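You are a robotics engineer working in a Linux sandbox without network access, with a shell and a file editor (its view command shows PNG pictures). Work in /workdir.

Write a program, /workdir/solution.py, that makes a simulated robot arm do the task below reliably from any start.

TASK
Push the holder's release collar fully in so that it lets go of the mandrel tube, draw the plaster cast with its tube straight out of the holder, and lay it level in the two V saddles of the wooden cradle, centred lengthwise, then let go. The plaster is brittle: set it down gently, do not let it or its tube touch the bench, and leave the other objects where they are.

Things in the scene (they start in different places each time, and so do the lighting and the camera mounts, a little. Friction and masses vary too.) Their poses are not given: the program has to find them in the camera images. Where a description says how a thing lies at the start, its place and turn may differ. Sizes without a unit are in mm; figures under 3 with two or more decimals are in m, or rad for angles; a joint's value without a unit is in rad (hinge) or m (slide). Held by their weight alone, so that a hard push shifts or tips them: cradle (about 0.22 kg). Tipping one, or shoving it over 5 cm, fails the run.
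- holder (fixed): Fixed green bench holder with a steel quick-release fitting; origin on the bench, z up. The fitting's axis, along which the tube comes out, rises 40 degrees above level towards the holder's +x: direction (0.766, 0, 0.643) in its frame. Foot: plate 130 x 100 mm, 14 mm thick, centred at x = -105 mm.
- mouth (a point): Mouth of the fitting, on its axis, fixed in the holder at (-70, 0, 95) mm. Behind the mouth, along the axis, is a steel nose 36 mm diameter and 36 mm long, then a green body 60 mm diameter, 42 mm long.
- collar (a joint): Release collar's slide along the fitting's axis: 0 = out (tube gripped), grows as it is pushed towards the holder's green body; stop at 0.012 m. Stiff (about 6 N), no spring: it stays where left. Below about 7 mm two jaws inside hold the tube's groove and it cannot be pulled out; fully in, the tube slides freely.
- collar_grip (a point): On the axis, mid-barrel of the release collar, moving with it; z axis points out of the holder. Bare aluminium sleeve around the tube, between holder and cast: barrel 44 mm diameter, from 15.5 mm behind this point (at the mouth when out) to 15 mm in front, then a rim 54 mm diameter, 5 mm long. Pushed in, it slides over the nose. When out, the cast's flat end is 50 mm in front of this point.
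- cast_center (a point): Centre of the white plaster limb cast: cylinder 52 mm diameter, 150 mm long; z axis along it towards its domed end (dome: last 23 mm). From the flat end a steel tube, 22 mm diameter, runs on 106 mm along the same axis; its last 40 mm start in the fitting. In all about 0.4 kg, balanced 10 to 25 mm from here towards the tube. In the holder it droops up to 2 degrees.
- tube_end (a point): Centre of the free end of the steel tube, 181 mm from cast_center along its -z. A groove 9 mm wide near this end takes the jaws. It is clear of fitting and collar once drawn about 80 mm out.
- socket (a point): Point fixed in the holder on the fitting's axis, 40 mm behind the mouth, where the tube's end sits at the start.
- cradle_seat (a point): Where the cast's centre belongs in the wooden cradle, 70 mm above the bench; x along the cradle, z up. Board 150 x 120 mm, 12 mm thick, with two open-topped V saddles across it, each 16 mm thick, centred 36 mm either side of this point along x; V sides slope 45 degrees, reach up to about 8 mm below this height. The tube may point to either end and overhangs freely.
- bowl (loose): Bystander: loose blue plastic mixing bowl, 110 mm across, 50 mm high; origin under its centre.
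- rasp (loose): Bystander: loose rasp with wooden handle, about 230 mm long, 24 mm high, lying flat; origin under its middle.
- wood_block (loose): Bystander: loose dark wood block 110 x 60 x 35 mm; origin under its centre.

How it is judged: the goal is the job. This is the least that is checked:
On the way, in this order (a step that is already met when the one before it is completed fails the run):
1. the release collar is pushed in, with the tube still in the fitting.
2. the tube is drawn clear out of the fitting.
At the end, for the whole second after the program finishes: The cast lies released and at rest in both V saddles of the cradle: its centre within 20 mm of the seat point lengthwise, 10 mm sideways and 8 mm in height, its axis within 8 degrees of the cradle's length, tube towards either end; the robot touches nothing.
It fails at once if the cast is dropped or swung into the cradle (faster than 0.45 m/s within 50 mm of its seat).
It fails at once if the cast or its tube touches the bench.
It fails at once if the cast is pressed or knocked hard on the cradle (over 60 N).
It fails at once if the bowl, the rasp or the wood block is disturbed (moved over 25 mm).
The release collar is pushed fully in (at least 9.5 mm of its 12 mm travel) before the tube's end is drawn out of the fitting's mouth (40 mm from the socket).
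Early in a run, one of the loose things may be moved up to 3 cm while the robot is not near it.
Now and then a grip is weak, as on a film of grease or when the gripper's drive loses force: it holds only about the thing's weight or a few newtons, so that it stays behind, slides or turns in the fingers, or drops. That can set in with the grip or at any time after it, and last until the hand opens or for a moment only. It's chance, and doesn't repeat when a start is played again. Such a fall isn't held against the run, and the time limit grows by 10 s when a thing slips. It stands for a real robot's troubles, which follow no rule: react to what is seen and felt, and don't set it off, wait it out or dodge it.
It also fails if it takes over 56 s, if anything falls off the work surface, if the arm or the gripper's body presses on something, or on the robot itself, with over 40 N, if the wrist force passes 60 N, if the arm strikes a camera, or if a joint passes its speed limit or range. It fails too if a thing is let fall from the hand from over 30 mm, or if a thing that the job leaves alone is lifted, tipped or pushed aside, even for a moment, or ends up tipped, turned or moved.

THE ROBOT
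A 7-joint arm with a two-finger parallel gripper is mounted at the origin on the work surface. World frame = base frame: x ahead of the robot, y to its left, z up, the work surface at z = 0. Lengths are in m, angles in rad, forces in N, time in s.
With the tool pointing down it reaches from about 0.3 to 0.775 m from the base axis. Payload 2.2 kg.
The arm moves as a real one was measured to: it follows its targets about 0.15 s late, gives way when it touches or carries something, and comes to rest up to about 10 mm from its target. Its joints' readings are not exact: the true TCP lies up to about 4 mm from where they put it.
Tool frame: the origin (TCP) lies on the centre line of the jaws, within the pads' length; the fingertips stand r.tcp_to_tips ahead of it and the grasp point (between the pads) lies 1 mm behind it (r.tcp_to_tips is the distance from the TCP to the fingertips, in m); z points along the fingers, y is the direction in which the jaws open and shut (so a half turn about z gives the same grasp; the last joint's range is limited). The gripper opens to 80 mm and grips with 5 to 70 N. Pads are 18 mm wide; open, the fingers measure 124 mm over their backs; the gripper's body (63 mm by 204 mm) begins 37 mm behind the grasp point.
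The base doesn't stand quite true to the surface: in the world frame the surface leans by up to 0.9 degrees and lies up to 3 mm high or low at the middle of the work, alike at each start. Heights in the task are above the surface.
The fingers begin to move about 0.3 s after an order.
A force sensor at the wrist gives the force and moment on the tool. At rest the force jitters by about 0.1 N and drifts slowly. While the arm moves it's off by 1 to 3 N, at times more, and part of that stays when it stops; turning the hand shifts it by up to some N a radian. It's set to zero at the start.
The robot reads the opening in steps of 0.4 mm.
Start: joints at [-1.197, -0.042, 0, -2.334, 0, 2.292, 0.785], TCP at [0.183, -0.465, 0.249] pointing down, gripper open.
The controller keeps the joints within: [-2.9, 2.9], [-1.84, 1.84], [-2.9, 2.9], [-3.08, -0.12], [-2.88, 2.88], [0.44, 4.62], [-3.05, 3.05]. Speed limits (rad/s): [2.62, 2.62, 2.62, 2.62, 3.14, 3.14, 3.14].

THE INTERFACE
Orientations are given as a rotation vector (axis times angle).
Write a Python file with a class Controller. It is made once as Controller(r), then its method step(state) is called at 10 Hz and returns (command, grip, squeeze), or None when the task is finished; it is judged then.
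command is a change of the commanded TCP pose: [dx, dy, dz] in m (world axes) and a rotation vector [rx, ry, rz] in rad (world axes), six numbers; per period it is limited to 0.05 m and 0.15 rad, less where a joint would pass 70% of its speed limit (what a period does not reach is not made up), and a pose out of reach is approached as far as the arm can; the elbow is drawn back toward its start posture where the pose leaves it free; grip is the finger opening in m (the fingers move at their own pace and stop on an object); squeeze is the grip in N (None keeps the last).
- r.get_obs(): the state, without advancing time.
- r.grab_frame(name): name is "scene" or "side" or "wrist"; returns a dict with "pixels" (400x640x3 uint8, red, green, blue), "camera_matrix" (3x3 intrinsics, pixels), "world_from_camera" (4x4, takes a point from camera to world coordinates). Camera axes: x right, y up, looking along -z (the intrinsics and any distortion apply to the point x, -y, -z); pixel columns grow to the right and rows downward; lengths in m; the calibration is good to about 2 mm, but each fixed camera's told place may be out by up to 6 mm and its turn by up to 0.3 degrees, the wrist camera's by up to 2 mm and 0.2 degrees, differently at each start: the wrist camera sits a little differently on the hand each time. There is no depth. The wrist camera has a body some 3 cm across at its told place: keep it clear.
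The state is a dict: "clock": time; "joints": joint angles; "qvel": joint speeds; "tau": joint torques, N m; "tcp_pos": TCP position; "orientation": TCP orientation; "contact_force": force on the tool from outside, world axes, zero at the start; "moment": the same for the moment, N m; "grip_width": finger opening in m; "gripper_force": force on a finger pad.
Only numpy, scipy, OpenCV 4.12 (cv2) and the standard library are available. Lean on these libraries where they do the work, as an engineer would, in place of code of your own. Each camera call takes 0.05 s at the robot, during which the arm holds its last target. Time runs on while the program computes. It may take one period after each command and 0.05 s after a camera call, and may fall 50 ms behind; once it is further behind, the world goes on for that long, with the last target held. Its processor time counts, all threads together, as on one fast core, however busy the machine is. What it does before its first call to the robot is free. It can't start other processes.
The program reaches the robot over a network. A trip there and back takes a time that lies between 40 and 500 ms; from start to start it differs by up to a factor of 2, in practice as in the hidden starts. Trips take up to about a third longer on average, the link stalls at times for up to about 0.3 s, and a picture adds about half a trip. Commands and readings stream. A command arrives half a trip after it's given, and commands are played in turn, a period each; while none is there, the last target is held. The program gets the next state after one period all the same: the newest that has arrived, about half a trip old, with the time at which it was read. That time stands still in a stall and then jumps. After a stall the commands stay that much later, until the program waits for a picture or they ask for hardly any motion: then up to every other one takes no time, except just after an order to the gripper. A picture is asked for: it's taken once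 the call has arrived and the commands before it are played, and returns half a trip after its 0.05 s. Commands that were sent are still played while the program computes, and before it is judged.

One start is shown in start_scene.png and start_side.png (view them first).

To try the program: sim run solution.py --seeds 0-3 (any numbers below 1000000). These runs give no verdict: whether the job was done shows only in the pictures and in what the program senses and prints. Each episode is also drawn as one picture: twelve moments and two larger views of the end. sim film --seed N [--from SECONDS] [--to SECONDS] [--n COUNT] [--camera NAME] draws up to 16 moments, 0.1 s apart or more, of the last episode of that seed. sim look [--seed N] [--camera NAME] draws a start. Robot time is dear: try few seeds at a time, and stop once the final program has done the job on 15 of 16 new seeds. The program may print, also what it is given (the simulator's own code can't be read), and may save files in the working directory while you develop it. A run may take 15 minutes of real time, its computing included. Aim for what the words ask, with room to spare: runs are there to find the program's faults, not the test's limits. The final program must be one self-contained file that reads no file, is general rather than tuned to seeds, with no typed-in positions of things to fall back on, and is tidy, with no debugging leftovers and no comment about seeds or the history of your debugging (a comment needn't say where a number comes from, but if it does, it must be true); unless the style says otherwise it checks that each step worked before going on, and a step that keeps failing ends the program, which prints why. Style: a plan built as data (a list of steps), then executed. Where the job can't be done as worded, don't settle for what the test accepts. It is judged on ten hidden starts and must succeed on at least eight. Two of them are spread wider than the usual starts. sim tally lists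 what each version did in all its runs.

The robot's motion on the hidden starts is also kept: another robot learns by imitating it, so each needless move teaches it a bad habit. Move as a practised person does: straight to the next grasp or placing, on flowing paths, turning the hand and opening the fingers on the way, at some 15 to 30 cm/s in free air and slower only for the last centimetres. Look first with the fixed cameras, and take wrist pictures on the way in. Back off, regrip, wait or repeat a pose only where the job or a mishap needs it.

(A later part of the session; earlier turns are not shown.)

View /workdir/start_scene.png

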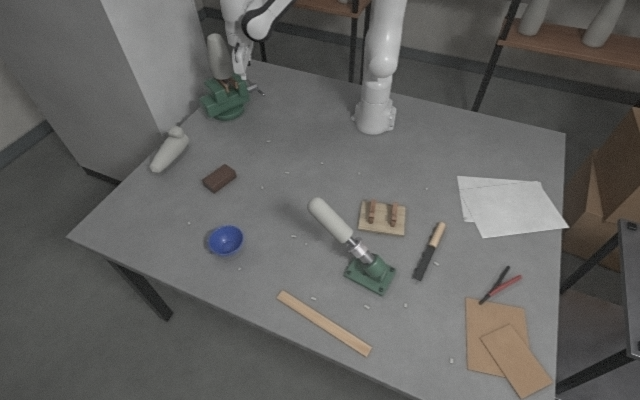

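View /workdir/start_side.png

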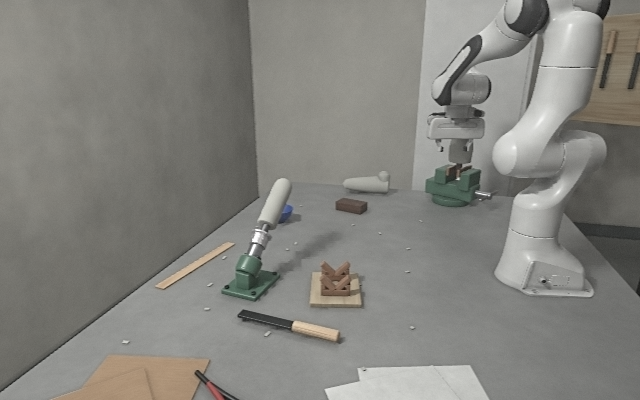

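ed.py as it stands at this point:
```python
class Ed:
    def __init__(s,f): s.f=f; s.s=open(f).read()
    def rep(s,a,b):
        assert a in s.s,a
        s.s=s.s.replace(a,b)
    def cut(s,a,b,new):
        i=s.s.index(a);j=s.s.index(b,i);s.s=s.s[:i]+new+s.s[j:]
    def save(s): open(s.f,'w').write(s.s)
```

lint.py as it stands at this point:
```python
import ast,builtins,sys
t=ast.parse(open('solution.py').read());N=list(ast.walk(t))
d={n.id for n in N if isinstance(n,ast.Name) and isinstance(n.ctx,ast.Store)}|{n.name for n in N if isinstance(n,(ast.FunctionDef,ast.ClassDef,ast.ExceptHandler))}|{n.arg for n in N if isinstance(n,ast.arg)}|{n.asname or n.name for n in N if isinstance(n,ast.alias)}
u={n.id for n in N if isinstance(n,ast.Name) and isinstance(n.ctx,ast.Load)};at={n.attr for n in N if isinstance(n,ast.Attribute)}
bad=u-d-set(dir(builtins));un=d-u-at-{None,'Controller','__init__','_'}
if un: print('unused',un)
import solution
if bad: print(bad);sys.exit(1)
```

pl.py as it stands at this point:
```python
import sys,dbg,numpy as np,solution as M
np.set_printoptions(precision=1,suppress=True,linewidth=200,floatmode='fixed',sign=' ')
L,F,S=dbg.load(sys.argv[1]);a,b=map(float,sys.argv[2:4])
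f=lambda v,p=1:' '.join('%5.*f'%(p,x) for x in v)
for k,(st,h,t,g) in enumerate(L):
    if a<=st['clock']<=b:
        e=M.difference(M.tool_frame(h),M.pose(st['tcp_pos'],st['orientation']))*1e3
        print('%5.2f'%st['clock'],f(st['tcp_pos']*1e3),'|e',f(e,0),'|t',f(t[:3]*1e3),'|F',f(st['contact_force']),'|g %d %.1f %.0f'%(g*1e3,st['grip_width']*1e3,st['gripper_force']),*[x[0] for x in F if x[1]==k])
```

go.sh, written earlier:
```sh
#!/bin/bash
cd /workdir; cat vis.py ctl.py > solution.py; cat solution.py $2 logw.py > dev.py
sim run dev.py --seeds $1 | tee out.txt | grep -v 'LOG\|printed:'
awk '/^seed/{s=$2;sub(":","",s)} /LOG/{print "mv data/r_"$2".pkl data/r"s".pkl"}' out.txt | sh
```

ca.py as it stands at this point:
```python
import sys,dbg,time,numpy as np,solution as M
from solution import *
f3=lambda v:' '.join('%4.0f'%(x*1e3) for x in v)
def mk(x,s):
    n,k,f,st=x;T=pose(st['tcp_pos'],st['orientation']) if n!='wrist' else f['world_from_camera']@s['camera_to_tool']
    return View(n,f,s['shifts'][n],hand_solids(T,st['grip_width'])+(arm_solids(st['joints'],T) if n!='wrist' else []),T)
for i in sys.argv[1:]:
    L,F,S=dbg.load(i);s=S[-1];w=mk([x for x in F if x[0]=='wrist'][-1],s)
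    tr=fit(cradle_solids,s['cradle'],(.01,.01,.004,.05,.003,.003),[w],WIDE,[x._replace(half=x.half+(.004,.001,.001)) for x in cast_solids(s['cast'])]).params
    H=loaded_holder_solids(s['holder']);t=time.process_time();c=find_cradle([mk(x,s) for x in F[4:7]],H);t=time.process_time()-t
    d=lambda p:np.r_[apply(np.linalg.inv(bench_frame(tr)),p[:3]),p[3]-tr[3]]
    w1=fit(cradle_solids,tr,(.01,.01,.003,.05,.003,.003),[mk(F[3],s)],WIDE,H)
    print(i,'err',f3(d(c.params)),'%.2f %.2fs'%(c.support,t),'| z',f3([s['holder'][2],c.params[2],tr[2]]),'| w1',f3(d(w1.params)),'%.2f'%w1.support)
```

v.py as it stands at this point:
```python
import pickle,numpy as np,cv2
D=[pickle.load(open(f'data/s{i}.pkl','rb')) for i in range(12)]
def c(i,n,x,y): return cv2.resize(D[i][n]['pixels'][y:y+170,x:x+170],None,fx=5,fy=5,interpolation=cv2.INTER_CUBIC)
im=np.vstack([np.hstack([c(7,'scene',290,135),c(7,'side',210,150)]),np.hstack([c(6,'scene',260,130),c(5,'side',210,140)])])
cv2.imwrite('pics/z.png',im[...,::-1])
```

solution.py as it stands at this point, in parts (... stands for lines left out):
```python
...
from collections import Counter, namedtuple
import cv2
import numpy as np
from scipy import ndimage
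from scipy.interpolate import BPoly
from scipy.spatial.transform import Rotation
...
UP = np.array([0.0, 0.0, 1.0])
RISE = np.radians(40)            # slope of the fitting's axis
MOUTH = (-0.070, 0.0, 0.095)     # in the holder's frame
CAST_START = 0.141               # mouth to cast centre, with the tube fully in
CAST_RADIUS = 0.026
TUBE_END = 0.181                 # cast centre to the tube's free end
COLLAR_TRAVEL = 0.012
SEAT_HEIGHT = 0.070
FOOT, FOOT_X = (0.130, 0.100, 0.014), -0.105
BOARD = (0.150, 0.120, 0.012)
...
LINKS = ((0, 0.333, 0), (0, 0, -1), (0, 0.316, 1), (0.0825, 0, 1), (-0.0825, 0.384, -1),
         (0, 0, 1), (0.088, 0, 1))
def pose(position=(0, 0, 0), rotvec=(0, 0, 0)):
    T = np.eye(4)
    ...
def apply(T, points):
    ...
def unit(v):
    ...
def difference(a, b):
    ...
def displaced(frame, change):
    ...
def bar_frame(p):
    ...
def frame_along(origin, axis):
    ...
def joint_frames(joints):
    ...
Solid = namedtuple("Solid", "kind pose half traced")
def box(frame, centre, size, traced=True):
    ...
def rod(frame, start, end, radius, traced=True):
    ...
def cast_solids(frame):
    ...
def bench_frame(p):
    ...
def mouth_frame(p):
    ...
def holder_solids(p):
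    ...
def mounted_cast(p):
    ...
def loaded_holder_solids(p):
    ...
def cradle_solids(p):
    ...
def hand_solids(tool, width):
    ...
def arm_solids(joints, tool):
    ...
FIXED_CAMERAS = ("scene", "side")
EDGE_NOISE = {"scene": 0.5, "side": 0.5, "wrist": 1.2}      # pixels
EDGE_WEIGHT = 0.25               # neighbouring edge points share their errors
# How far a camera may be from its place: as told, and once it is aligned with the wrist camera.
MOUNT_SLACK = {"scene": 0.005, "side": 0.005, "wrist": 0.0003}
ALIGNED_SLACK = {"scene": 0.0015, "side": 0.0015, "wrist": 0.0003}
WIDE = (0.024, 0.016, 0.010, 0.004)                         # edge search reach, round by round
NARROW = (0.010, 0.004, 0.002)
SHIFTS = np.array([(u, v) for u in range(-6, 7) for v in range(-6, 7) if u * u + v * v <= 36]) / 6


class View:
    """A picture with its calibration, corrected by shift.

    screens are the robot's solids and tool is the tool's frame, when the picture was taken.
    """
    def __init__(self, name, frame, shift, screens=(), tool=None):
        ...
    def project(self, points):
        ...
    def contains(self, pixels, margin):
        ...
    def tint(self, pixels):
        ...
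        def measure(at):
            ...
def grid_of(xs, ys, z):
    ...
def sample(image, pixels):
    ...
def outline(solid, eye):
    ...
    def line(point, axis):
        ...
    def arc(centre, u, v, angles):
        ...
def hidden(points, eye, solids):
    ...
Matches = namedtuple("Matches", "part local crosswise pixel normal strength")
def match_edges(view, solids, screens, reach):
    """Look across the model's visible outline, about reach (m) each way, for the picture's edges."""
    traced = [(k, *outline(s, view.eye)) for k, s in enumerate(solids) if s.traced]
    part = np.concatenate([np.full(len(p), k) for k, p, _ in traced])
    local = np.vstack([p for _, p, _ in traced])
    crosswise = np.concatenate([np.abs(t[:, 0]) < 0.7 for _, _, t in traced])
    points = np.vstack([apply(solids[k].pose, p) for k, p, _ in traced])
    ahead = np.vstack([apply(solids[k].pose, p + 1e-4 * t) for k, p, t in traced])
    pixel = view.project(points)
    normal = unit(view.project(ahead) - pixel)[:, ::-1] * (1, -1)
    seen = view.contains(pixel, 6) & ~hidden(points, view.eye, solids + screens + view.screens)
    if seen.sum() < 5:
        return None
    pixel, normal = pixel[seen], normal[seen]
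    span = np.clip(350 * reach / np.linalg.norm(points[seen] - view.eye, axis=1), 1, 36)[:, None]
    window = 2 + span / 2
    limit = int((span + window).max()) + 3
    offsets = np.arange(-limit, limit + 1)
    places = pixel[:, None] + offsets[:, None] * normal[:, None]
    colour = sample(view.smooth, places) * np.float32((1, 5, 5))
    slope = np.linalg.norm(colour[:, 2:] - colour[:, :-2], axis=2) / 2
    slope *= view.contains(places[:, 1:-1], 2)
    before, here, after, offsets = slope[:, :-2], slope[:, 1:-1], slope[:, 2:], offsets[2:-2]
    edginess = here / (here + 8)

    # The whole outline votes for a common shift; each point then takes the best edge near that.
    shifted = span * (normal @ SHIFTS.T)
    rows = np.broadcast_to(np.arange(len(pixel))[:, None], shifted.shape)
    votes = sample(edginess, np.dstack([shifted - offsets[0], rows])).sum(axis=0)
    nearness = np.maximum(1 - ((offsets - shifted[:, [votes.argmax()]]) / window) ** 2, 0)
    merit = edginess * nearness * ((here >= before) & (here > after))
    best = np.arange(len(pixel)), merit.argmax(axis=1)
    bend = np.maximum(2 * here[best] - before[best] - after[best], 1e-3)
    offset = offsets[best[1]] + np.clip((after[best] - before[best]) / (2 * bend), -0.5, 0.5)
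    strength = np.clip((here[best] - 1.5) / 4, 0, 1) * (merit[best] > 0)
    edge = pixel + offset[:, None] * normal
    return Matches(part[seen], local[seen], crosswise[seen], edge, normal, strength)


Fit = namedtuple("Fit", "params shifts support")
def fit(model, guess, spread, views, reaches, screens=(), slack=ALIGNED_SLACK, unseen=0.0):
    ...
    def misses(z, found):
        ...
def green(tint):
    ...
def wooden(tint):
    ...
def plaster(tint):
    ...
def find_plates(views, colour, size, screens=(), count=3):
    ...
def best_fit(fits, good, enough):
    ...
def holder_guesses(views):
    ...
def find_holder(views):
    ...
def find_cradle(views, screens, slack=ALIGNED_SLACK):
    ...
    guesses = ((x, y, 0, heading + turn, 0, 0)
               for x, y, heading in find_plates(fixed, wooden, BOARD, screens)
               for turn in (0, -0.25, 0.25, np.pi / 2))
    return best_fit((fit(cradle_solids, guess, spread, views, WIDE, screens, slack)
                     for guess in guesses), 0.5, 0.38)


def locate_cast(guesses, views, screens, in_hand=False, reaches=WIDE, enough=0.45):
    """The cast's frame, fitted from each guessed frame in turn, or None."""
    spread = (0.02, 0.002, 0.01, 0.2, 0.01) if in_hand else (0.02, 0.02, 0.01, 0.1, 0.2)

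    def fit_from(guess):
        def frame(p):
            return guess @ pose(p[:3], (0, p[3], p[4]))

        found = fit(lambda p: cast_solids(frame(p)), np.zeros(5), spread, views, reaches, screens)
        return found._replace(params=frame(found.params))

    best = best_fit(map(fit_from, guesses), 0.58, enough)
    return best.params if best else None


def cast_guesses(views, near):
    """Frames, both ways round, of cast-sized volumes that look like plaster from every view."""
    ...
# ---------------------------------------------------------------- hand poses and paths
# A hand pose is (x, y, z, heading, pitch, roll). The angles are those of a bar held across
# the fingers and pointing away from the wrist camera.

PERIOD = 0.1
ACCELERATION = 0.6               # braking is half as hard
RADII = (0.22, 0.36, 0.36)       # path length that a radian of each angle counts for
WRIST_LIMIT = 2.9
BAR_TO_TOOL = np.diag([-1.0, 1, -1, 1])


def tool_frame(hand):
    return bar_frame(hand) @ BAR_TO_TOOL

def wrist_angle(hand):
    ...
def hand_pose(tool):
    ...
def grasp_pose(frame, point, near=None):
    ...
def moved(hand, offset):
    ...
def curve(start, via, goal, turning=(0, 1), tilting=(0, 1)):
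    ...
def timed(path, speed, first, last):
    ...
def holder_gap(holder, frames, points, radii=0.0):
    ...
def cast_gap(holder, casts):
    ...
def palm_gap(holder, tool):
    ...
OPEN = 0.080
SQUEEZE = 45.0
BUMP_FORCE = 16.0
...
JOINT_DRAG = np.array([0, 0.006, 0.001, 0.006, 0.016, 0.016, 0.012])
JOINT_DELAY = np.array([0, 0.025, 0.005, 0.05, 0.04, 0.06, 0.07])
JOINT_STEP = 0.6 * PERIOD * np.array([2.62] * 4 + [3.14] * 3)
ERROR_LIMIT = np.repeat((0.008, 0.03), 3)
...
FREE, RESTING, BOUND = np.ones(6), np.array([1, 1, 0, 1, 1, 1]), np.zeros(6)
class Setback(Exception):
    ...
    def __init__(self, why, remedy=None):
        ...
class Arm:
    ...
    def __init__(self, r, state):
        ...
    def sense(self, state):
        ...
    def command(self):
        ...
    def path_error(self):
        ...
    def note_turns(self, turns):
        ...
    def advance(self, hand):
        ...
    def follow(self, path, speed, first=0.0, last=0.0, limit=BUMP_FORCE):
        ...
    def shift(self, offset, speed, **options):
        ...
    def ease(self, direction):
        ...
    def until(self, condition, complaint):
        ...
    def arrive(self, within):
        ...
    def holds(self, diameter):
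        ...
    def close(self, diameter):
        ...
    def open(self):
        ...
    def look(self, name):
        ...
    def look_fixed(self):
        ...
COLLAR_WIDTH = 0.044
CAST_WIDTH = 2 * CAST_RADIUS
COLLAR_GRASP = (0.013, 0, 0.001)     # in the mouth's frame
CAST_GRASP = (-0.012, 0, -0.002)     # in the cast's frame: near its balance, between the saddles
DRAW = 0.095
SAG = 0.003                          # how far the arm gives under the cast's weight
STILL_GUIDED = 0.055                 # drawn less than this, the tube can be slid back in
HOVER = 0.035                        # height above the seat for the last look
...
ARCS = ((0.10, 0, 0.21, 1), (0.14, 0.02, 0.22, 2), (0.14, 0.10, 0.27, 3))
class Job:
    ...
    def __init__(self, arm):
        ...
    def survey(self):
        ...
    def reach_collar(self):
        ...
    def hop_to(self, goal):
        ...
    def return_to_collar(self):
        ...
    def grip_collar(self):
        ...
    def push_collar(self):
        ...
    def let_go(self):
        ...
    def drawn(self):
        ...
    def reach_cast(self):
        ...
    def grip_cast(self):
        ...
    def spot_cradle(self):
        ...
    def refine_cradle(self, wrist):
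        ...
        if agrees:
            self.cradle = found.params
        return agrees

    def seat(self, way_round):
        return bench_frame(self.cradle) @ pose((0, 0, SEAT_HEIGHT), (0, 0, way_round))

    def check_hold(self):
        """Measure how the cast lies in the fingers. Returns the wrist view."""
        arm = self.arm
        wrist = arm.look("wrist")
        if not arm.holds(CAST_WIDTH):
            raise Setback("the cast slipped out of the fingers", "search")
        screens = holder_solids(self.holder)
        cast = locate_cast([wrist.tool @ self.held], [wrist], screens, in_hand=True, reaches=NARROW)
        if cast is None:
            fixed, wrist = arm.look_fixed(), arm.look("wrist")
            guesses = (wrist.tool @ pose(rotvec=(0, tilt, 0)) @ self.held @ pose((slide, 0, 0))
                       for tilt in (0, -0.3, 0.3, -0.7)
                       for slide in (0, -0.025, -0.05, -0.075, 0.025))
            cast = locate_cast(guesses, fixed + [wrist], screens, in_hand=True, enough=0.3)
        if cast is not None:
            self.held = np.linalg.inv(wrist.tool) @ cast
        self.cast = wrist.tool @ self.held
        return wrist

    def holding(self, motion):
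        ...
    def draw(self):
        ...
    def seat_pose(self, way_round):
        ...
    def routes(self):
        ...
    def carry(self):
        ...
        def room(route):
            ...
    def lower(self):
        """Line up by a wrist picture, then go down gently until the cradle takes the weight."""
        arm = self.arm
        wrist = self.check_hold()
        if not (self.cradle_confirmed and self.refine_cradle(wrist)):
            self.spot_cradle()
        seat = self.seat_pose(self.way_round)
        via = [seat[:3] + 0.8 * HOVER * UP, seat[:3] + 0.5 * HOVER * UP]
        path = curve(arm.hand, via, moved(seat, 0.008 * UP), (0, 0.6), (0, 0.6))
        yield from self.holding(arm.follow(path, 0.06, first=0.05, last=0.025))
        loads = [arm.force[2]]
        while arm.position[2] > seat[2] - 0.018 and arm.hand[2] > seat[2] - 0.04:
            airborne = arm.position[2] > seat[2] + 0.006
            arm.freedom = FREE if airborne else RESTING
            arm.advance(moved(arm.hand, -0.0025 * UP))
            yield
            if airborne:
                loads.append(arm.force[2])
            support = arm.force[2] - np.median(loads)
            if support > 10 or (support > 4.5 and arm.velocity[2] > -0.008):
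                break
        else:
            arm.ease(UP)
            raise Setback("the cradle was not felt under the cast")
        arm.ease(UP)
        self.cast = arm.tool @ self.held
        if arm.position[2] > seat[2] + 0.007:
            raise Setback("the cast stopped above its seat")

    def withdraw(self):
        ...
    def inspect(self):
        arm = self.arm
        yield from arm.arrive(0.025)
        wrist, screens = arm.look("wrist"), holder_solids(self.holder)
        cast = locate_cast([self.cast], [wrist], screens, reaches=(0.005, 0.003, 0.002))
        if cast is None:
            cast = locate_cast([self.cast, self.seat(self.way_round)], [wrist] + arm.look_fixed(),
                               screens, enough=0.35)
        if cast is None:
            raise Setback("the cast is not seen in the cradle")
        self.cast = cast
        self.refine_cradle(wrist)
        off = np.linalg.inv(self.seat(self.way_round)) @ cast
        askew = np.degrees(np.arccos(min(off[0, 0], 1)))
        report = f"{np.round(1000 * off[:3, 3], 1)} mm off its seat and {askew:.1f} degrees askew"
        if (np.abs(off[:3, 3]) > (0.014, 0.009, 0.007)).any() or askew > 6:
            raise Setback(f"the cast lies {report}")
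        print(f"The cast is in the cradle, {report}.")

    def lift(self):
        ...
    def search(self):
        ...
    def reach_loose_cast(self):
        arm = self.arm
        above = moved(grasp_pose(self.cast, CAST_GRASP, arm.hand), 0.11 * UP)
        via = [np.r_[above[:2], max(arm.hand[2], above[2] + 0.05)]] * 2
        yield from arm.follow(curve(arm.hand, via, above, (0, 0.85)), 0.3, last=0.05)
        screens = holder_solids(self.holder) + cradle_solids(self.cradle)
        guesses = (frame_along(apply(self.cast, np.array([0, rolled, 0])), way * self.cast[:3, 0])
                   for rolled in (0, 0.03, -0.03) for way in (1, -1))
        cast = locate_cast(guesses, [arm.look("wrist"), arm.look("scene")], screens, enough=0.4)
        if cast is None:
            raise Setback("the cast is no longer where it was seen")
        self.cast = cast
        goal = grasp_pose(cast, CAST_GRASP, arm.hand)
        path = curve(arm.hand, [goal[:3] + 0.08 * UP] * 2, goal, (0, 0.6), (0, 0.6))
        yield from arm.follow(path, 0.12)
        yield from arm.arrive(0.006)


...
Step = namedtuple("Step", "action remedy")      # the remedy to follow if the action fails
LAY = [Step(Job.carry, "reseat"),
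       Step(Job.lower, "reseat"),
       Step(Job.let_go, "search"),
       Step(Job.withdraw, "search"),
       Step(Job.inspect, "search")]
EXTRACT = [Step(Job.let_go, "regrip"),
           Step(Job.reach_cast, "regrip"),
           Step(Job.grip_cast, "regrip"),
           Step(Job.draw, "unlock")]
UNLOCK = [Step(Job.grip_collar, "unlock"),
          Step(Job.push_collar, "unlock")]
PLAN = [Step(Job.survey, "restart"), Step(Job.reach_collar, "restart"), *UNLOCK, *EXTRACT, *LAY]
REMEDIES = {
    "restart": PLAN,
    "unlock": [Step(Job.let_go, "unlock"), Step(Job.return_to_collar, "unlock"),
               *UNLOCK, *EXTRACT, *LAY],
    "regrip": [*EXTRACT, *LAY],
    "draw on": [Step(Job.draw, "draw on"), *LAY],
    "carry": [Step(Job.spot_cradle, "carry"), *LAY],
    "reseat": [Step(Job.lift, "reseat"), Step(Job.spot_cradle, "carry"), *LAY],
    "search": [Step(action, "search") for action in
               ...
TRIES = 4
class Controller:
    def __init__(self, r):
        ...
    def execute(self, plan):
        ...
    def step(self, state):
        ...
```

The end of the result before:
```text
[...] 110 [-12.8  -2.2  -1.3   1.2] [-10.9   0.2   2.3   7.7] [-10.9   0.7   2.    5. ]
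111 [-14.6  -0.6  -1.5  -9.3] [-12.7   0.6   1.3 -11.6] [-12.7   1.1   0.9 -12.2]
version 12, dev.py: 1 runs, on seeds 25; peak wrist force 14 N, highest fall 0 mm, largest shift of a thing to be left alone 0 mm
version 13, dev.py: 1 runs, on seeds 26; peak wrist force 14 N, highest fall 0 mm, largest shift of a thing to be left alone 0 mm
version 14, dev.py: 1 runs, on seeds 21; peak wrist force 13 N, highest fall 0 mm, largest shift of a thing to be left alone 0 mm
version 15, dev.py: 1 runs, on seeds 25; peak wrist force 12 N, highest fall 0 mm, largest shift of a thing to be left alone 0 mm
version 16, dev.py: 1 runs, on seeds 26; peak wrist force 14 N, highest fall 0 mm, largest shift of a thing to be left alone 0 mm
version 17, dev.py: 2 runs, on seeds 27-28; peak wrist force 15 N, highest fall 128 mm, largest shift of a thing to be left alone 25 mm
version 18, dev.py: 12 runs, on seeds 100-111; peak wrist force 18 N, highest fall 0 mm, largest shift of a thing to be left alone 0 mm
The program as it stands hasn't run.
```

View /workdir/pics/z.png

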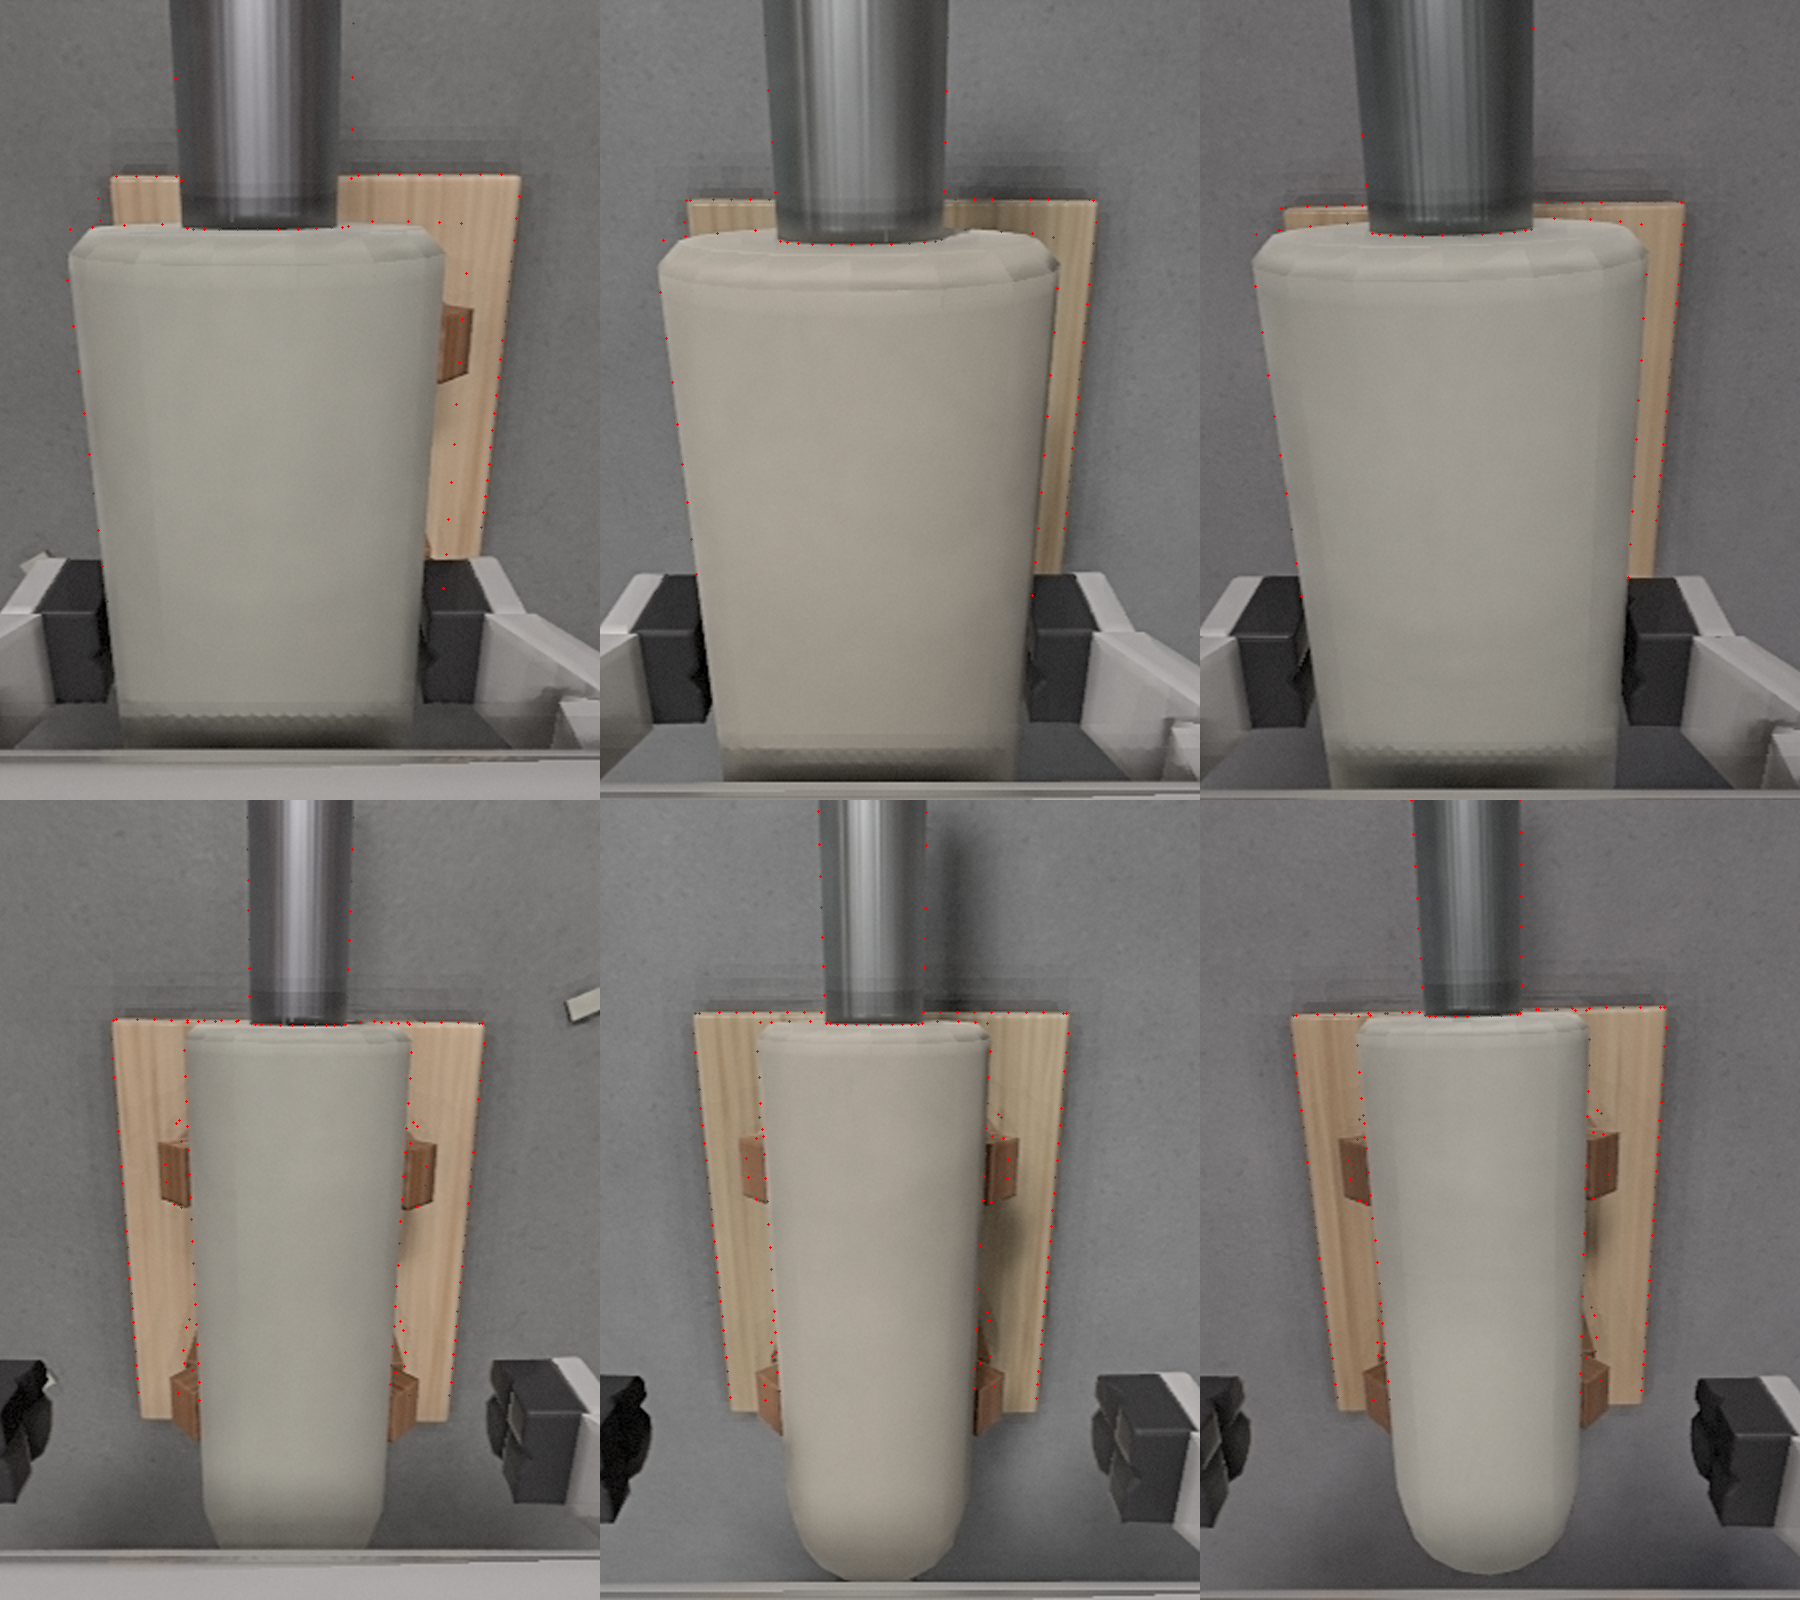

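```bash
cd /workdir; python3 - <<'E'
from ed import Ed
e=Ed('vis.py')
e.rep("NARROW = (0.010, 0.004, 0.002)\n","NARROW = (0.010, 0.004, 0.002)\nTIGHT = (0.004, 0.002, 0.001)\n")
e.rep('"""Look across the model\'s visible outline, about reach (m) each way, for the picture\'s edges."""','"""Seek the picture\'s edges across the model\'s visible outline, about reach (m) each way."""')
e.save()
e=Ed('ctl.py')
e.rep("screens, in_hand=True, reaches=NARROW)","screens,\n                           in_hand=True, reaches=TIGHT, enough=0.55)")
e.rep("reaches=(0.005, 0.003, 0.002))","reaches=TIGHT)")
e.rep("WRIST_LIMIT = 2.9","WRIST_LIMIT = 2.98")
e.rep("        goal = grasp_pose(cast, CAST_GRASP, arm.hand)\n","        goal = moved(grasp_pose(cast, CAST_GRASP, arm.hand), 0.003 * UP)     # palm over the saddles\n")
e.save()
E
cat vis.py ctl.py > solution.py; python3 lint.py; cat > t5.py <<'E'
exec(open('ca.py').read().split('for i in sys')[0])
f0=M.fit
def ff(*a,**k):
    r=f0(*a,**k);print('%.2f'%r.support,end=' ');return r
M.fit=ff
for i in [0,1,2,3,21]+list(range(100,112)):
    L,F,S=dbg.load(i);s=S[-1];held=S[F[7][1]-1]['held'];print(i,end=' ')
    for j in(7,8):
        w=mk(F[j],s);held=np.linalg.inv(w.tool)@M.locate_cast([w.tool@held],[w],holder_solids(s['holder']),True,TIGHT,0);print(f3(np.r_[held[:3,3],held[2,0]]),end=' | ')
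    M.locate_cast([S[F[9][1]-1]['cast']],[mk(F[9],s)],[],False,TIGHT);print()
E
python3 t5.py; sim film --seed 28 --from 11.5 --to 20 --n 12 --camera side
```

```text
0 0.86  -14    1    3  -20 | 0.86  -14    1    2  -22 | 0.90 
1 0.69  -15   -1    0   15 | 0.81  -13   -1   -1  -16 | 0.87 
2 0.86  -13    1    1  -19 | 0.90  -13    1    1  -18 | 0.95 
3 0.86  -10    0    3  -15 | 0.87  -10    1    2  -19 | 0.96 
21 0.85  -12    1    2  -20 | 0.85  -12    1    2  -25 | 0.95 
100 0.86  -12    0   -1   -0 | 0.86  -12    0   -1   -2 | 0.90 
101 0.85  -12    1   -0   -4 | 0.86  -12    1   -1   -9 | 0.86 
102 0.81  -10    0   -1    1 | 0.64  -10    3   -3  -23 | 0.95 
103 0.81  -12    1   -1    3 | 0.86  -12    1   -1   -1 | 0.86 
104 0.84  -11   -0    2    3 | 0.86  -11    0    2    3 | 0.76 
105 0.81  -11    2   -1   -6 | 0.86  -11    2   -1   -9 | 0.95 
106 0.79  -12    1   -2   -3 | 0.85  -12    1   -2   -9 | 0.86 
107 0.89  -11    1   -0    4 | 0.86  -11    1   -1   -5 | 0.81 
108 0.86  -10   -0    1    4 | 0.86  -10    0    0  -10 | 0.95 
109 0.79  -11    2   -2   -6 | 0.86  -11    2   -2   -6 | 0.86 
110 0.84  -11    0    2    7 | 0.86  -11    1    2    5 | 0.95 
111 0.90  -13    1    1  -12 | 0.86  -13    1    1  -12 | 0.90 
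picture: /workdir/pics/part_0_28.png
```

View /workdir/pics/part_0_28.png

```bash
cd /workdir; cat > t6.py <<'E'
exec(open('ca.py').read().split('for i in sys')[0])
L,F,S=dbg.load(102);s=S[-1];w=mk(F[8],s);held=S[F[8][1]-1]['held'];so=cast_solids(w.tool@held);ims=[]
for r in(.001,.002,.004):
    m=match_edges(w,so,[],r);im=dbg.draw(M,F[8][2],w,so,k=2)
    for p,q in zip(m.pixel,m.strength):cv2.circle(im,tuple(np.int32(p*2+1)),2,(0,int(255*q),0),-1)
    ims.append(im[:,340:940])
dbg.tile(ims,3,'pics/z.png')
E
python3 t6.py
```

View /workdir/pics/z.png

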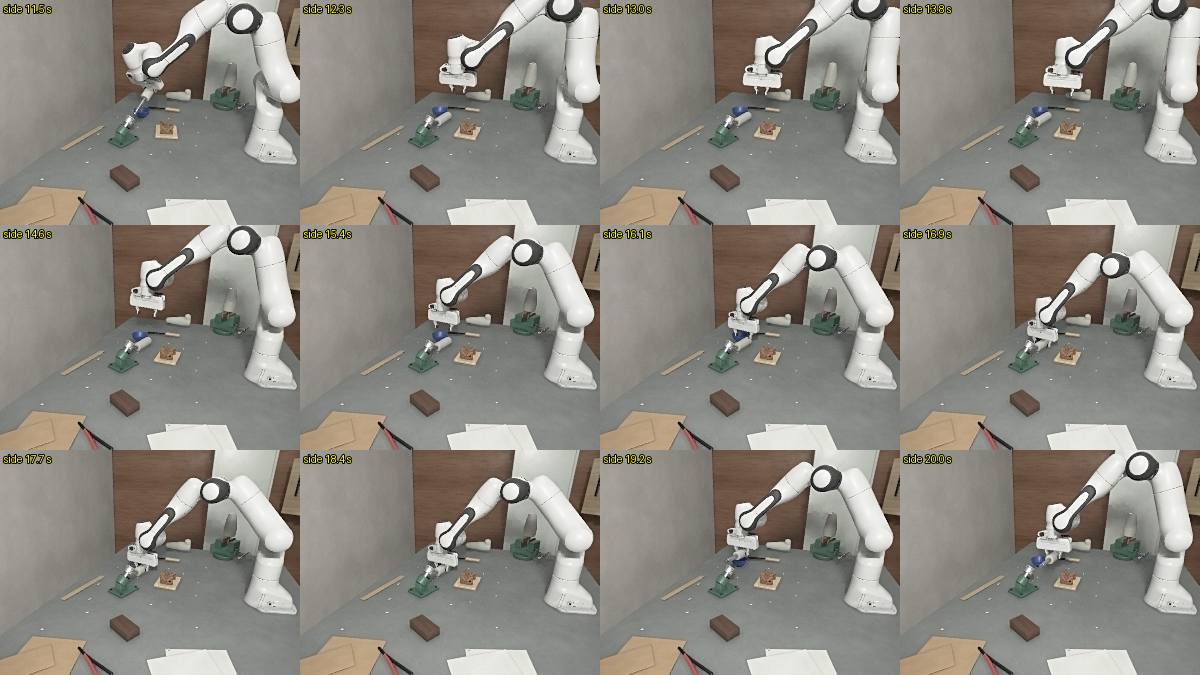

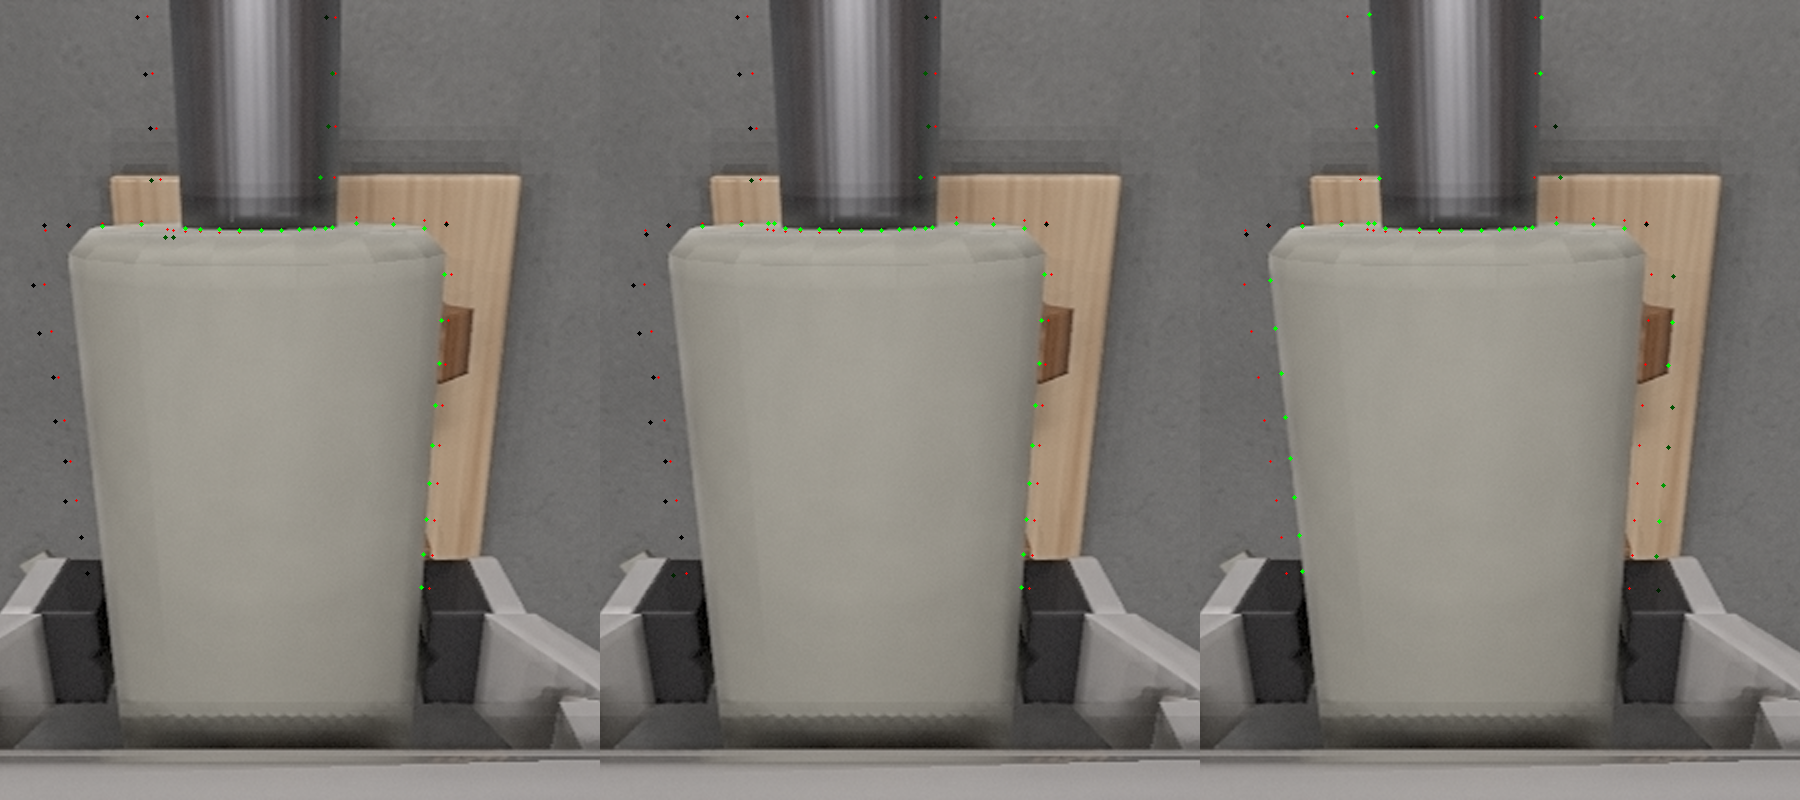

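```bash
cd /workdir; python3 - <<'E'
from ed import Ed
e=Ed('vis.py')
e.rep("reaches=WIDE, enough=0.45):","reaches=WIDE, good=0.6, enough=0.45):")
e.rep("guesses), 0.58, enough)","guesses), good, enough)")
e.rep("(0.02, 0.002, 0.01, 0.2, 0.01) if","(0.02, 0.001, 0.005, 0.2, 0.01) if")
e.rep("TIGHT = (0.004, 0.002, 0.001)","TIGHT = (0.005, 0.003, 0.001)")
e.save()
e=Ed('ctl.py')
e.cut("        cast = locate_cast([wrist.tool @ self.held]","        if cast is not None:",'''        guesses = self.slipped(wrist.tool, (0, -0.09, 0.09, -0.18, 0.18, -0.28, 0.28), (0, -0.01))
        cast = locate_cast(guesses, [wrist], screens,
                           in_hand=True, reaches=TIGHT, good=0.75, enough=0.68)
        if cast is None:
            fixed, wrist = arm.look_fixed(), arm.look("wrist")
            guesses = self.slipped(wrist.tool, (0, -0.15, -0.3, 0.2, -0.7),
                                   (0, -0.025, -0.05, -0.075, 0.025))
            cast = locate_cast(guesses, fixed + [wrist], screens, in_hand=True, enough=0.3)
''')
e.rep('''    def check_hold(self):''','''    def slipped(self, tool, tilts, slides):
        """The cast's frame after each tilt about the pads and slide along its axis."""
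        return [tool @ pose(rotvec=(0, tilt, 0)) @ self.held @ pose((slide, 0, 0))
                for tilt in tilts for slide in slides]

    def check_hold(self):''')
e.rep("seat[2] + 0.007:","seat[2] + 0.008:")
e.save()
E
cat vis.py ctl.py > solution.py; python3 lint.py; python3 - <<'E'
from ed import Ed
e=Ed('t5.py');e.rep("held=np.linalg.inv(w.tool)@M.locate_cast([w.tool@held],[w],holder_solids(s['holder']),True,TIGHT,0)","J=Job(None);J.held=held;held=np.linalg.inv(w.tool)@M.locate_cast(J.slipped(w.tool,(0, -0.09, 0.09, -0.18, 0.18, -0.28, 0.28), (0, -0.01)),[w],holder_solids(s['holder']),True,TIGHT,.75,0)");e.rep("[0,1,2,3,21]","list(range(12))+[21]");e.save()
E
python3 t5.py; python3 pl.py 102 11 14 | cut -d'|' -f1,4,5 | tr -s ' '
```

```text
0 0.86  -14    1    3  -18 | 0.86  -14    1    2  -21 | 0.90 
1 0.68 0.81  -13   -1   -1  -11 | 0.81  -13   -1   -1  -16 | 0.87 
2 0.86  -13    1    1  -19 | 0.90  -13    1    1  -18 | 0.95 
3 0.86  -10    0    3  -16 | 0.87  -10    0    2  -19 | 0.96 
4 0.88  -12    0    2  -12 | 0.86  -12    1    1  -13 | 0.86 
5 0.81  -14    0    1   -3 | 0.86  -14    1    1   -8 | 0.86 
6 0.90  -12    0    0   -4 | 0.86  -12    1   -1  -10 | 0.95 
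7 0.81  -13   -1    2   -5 | 0.86  -13   -0    1   -6 | 0.90 
8 0.86  -12   -1    2   -3 | 0.86  -12   -0    2   -1 | 0.86 
9 0.78  -13    0    0   -6 | 0.86  -13    1   -1  -15 | 0.95 
10 0.76  -13    1    1  -32 | 0.86  -13   -0    2  -24 | 0.86 
11 0.84  -11    0    4  -15 | 0.86  -11    1    3  -23 | 0.95 
21 0.85  -12    1    2  -20 | 0.85  -12    1    2  -25 | 0.95 
100 0.86  -12   -0   -1   -1 | 0.86  -12    0   -1   -2 | 0.90 
101 0.85  -12    1   -0   -5 | 0.86  -12    1   -1   -9 | 0.86 
102 0.81  -10   -0   -1    0 | 0.86  -11    0    3  -32 | 0.95 
103 0.81  -12    1   -1    2 | 0.86  -12    1   -1   -1 | 0.86 
104 0.85  -11   -0    2    3 | 0.86  -11    0    2    3 | 0.86 
105 0.81  -11    1   -1   -6 | 0.86  -11    2   -1   -9 | 0.90 
106 0.79  -12    0   -2   -4 | 0.85  -12    1   -2   -9 | 0.86 
107 0.89  -11    0   -0    4 | 0.86  -11    1   -1   -5 | 0.81 
108 0.87  -10   -1    2    7 | 0.86  -10    0    0   -9 | 0.90 
109 0.79  -11    1   -2   -5 | 0.86  -11    2   -2   -7 | 0.86 
110 0.87  -11   -0    2    6 | 0.86  -11    0    2    5 | 0.95 
111 0.90  -13    0    1  -12 | 0.86  -13    1    1  -12 | 0.90 
11.26 684.4 -32.2 236.4 |F 0.2 -0.6 -3.9 |g 0 51.4 45
11.36 684.4 -32.2 236.3 |F 0.3 0.4 -4.1 |g 0 51.4 45
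11.45 684.0 -33.2 236.5 |F 0.6 1.7 -4.3 |g 0 51.4 45
11.56 679.3 -38.5 235.9 |F 1.6 1.1 -4.0 |g 0 51.4 45
11.65 671.7 -43.0 234.8 |F 0.9 -0.6 -3.9 |g 0 51.4 45
11.73 662.3 -42.7 233.6 |F 0.5 -1.3 -5.4 |g 0 51.4 45
11.73 662.3 -42.7 233.6 |F 0.5 -1.3 -5.4 |g 0 51.4 45
11.95 631.4 -22.4 231.6 |F 0.2 2.0 -6.2 |g 0 51.4 45
12.04 621.7 -16.9 233.7 |F -1.0 1.6 -4.3 |g 0 51.4 45
12.16 611.8 -12.4 233.0 |F 1.8 -1.0 -2.5 |g 0 51.4 45
12.26 596.0 -3.8 226.0 |F 0.2 -0.7 -4.9 |g 0 51.4 45
12.36 575.9 8.9 217.6 |F 1.9 -2.0 -4.7 |g 0 51.4 45
12.46 553.5 24.4 210.1 |F 0.7 -0.4 -4.0 |g 0 51.4 45
12.56 530.1 39.5 203.1 |F 0.3 -2.3 -3.4 |g 0 51.4 45
12.65 508.7 51.9 196.1 |F -1.3 1.1 -2.6 |g 0 51.4 45
12.76 484.2 64.4 186.5 |F 0.6 -3.1 -5.4 |g 0 51.4 45
12.85 464.2 75.4 177.2 |F -0.1 -0.6 -3.4 |g 0 51.4 45
12.96 442.3 89.5 165.2 |F -0.7 0.0 -3.5 |g 0 51.0 45
13.06 425.2 101.1 153.6 |F -1.4 -0.3 -4.5 |g 0 51.0 45
13.16 412.1 109.7 143.1 |F 0.5 -0.1 -4.9 |g 0 51.0 45
13.25 402.0 114.5 134.7 |F -1.0 0.1 -2.6 |g 0 51.0 45 wrist
13.68 391.0 120.0 101.6 |F -0.1 -0.3 -4.9 |g 0 51.0 45
13.78 391.5 120.2 100.8 |F -0.1 -0.5 -4.1 |g 0 51.0 45
13.88 392.5 122.7 100.5 |F 0.4 -0.0 -3.5 |g 0 51.0 45
13.97 392.7 125.8 97.7 |F 0.7 -0.3 -4.1 |g 0 51.0 45
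```

```bash
cd /workdir; ./go.sh 27 f3.py; sed 's/s._k>=0/s._k>=6/; s/s._t>3/s._t>1/' f4.py > f6.py; ./go.sh 29 f6.py; sim tally | tail -3; sed -n '1,/--- hand poses/p' solution.py | sed -n '1,40p;150,235p'; awk 'length>100{print FNR}' solution.py
```

```text
seed 27: ran (37.98 s, 1.84 s of it while the program computed)
  peaks : {'wrist_N': 15.51, 'joint_speed': 0.33}
    inject 11.4
    carry failed at 12.4 s: the cast slipped out of the fingers.
    inspect failed at 27.0 s: the cast lies [-37.7   0.2   1.9] mm off its seat and 0.6 degrees askew.
    The cast is in the cradle, [0.2 0.  0.2] mm off its seat and 1.1 degrees askew.
    H2:0.75 C2:0.70 H1:0.71 H3:0.74 C3:0.67 P1:0.87 P2:0.14 P2:0.26 P2:0.15 P2:0.23 P2:0.16 P2:0.08 P2:0.19 P2:0.31 P2:0.37 P2:0.60 C3:0.62 P1:0.24 P1:0.45 P1:0.46 P1:0.56 P1:0.24 P1:0.50 P1:0.43 P1:0.10 P1:0.20 P1:0.48 P1:0.48 P1:0.01 P1:0.13 P1:0.11 P3:0.65 P1:0.44 P1:0.02 P1:0.43 P1:0.02 P1:0.40 P1:0.45 P1:0.44 P1:0.05 P1:0.43 P1:0.50 P1:0.12 P1:0.07 P1:0.30 P1:0.39 P3:0.49 P3:0.45 P3:0.15 P3:0.11 P3:0.59 P3:0.45 P3:0.47 P3:0.28 P3:0.28 P3:0.47 P3:0.47 P3:0.37 P3:0.35 P3:0.30
1 run
seed 29: ran (46.58 s, 4.48 s of it while the program computed)
  peaks : {'wrist_N': 14.68, 'joint_speed': 0.6}
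    inject 10.15
    draw failed at 10.8 s: the cast slipped out of the fingers.
    reach_loose_cast failed at 14.8 s: the cast is no longer where it was seen.
    lower failed at 30.4 s: the cast stopped above its seat.
    lower failed at 35.3 s: the cast stopped above its seat.
    lower failed at 41.1 s: the cast stopped above its seat.
    Giving up, lower keeps failing: the cast stopped above its seat.
    H2:0.74 C2:0.39 C2:0.39 C2:0.32 C2:0.56 H1:0.69 H3:0.74 C3:0.65 P2:0.33 P2:0.35 P2:0.33 P2:0.35 P2:0.31 P2:0.38 P2:0.31 P2:0.32 P2:0.38 P2:0.36 P2:0.43 P2:0.28 P2:0.32 P2:0.43 P2:0.29 P2:0.34 P2:0.33 P2:0.01 P2:0.02 P2:0.00 P2:0.02 P2:0.06 P2:0.04 P2:0.28 P2:0.51 P2:0.36 P2:0.53 P2:0.33 P2:0.65 P2:0.56 P2:0.40 P2:0.52 P2:0.37 P2:0.47 P2:0.37 C3:0.60 P1:0.16 P1:0.09 P1:0.08 P1:0.09 P1:0.08 P1:0.24 P1:0.17 P1:0.09 P1:0.26 P1:0.34 P1:0.12 P1:0.09 P1:0.20 P1:0.34 P3:0.50 P3:0.52
1 run
version 19, dev.py: 1 runs, on seeds 27; peak wrist force 16 N, highest fall 129 mm, largest shift of a thing to be left alone 0 mm
version 20, dev.py: 1 runs, on seeds 29; peak wrist force 15 N, highest fall 96 mm, largest shift of a thing to be left alone 0 mm
The program as it stands hasn't run.
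"""Unlock the holder, draw the plaster cast out and lay it in the cradle.

Things are found by colour in the fixed cameras, then located by fitting the outlines of simple
solids to the pictures' edges. The job is the list PLAN at the end of the file. Each step checks
its own result, and a setback replaces the rest of the plan by one of the lists in REMEDIES.
"""
from collections import Counter, namedtuple

import cv2
import numpy as np
from scipy import ndimage
from scipy.interpolate import BPoly
from scipy.spatial.transform import Rotation

cv2.setNumThreads(1)

# ---------------------------------------------------------------- geometry (m, rad)

UP = np.array([0.0, 0.0, 1.0])
RISE = np.radians(40)            # slope of the fitting's axis
MOUTH = (-0.070, 0.0, 0.095)     # in the holder's frame
CAST_START = 0.141               # mouth to cast centre, with the tube fully in
CAST_RADIUS = 0.026
TUBE_END = 0.181                 # cast centre to the tube's free end
COLLAR_TRAVEL = 0.012
SEAT_HEIGHT = 0.070
FOOT, FOOT_X = (0.130, 0.100, 0.014), -0.105
BOARD = (0.150, 0.120, 0.012)
# The arm's modified Denavit-Hartenberg table: a, d, and the twist in quarter turns.
LINKS = ((0, 0.333, 0), (0, 0, -1), (0, 0.316, 1), (0.0825, 0, 1), (-0.0825, 0.384, -1),
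         (0, 0, 1), (0.088, 0, 1))


def pose(position=(0, 0, 0), rotvec=(0, 0, 0)):
    T = np.eye(4)
    T[:3, :3] = cv2.Rodrigues(np.array(rotvec, float))[0]
    T[:3, 3] = position
    return T


def arm_solids(joints, tool):
    """Rough shapes of the forearm, the wrist and the wrist camera."""
    corners = [*joint_frames(joints)[[3, 5, 6], :3, 3], apply(tool, -0.1 * UP)]
    links = [rod(frame_along(a, b - a), -0.05, np.linalg.norm(b - a), 0.06, False)
             for a, b in zip(corners, corners[1:])]
    return links + [box(tool, (0.06, 0, -0.09), (0.06, 0.05, 0.04), False)]


# ---------------------------------------------------------------- vision

FIXED_CAMERAS = ("scene", "side")
EDGE_NOISE = {"scene": 0.5, "side": 0.5, "wrist": 1.2}      # pixels
EDGE_WEIGHT = 0.25               # neighbouring edge points share their errors
# How far a camera may be from its place: as told, and once it is aligned with the wrist camera.
MOUNT_SLACK = {"scene": 0.005, "side": 0.005, "wrist": 0.0003}
ALIGNED_SLACK = {"scene": 0.0015, "side": 0.0015, "wrist": 0.0003}
WIDE = (0.024, 0.016, 0.010, 0.004)                         # edge search reach, round by round
NARROW = (0.010, 0.004, 0.002)
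TIGHT = (0.005, 0.003, 0.001)
SHIFTS = np.array([(u, v) for u in range(-6, 7) for v in range(-6, 7) if u * u + v * v <= 36]) / 6


class View:
    """A picture with its calibration, corrected by shift.

    screens are the robot's solids and tool is the tool's frame, when the picture was taken.
    """

    def __init__(self, name, frame, shift, screens=(), tool=None):
        self.name, self.screens, self.tool = name, list(screens), tool
        self.lab = cv2.cvtColor(frame["pixels"], cv2.COLOR_RGB2Lab).astype(np.float32)
        self.lab[..., 1:] -= 128
        self.smooth = cv2.GaussianBlur(self.lab, (0, 0), 0.8)
        camera = np.array(frame["world_from_camera"], float)
        camera[:3, 3] += shift
        self.eye = camera[:3, 3]
        self.P = frame["camera_matrix"] @ np.diag([1.0, -1, -1]) @ np.linalg.inv(camera)[:3]

    def project(self, points):
        h = apply(self.P, points)
        return h[..., :2] / np.maximum(h[..., 2:], 1e-3)

    def contains(self, pixels, margin):
        size = np.array(self.lab.shape[1::-1])
        return ((pixels > margin) & (pixels < size - 1 - margin)).all(axis=-1)

    def tint(self, pixels):
        """Lightness, redness and yellowness, compared with the bench in front of the robot."""
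        def measure(at):
            lab = sample(self.smooth, at)
            light = lab[..., :1] + 40
            return np.concatenate([np.log(light), lab[..., 1:] / light], axis=-1)

        bench = grid_of(np.linspace(0.3, 0.8, 20), np.linspace(-0.4, 0.4, 20), 0)
        return measure(pixels) - np.median(measure(self.project(bench)), axis=(0, 1))


def grid_of(xs, ys, z):
    return np.stack(np.broadcast_arrays(xs, np.array(ys)[:, None], z), axis=-1)


def sample(image, pixels):
    return cv2.remap(image, pixels.astype(np.float32), None, cv2.INTER_LINEAR)


def outline(solid, eye):
    """Points and tangents on a solid's silhouette as seen from eye, in the solid's frame."""
    e = apply(np.linalg.inv(solid.pose), eye) / solid.half
    curves = []

    def line(point, axis):
        count = int(np.clip(solid.half[axis] / 0.003, 2, 24))
        along = np.eye(3)[axis]
        spread = (np.arange(count)[:, None] + 1) * 2 / (count + 1) - 1
        curves.append((point + spread * along, np.tile(along, (count, 1))))

    def arc(centre, u, v, angles):
        c, s = np.cos(angles)[:, None], np.sin(angles)[:, None]
        curves.append((centre + c * u + s * v, c * v - s * u))

    if solid.kind == "box":
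        for axis in range(3):
            i, j = (axis + 1) % 3, (axis + 2) % 3
            for a, b in ((-1, -1), (-1, 1), (1, -1), (1, 1)):
                if (a * e[i] > 1) != (b * e[j] > 1):
                    line(a * np.eye(3)[i] + b * np.eye(3)[j], axis)
```

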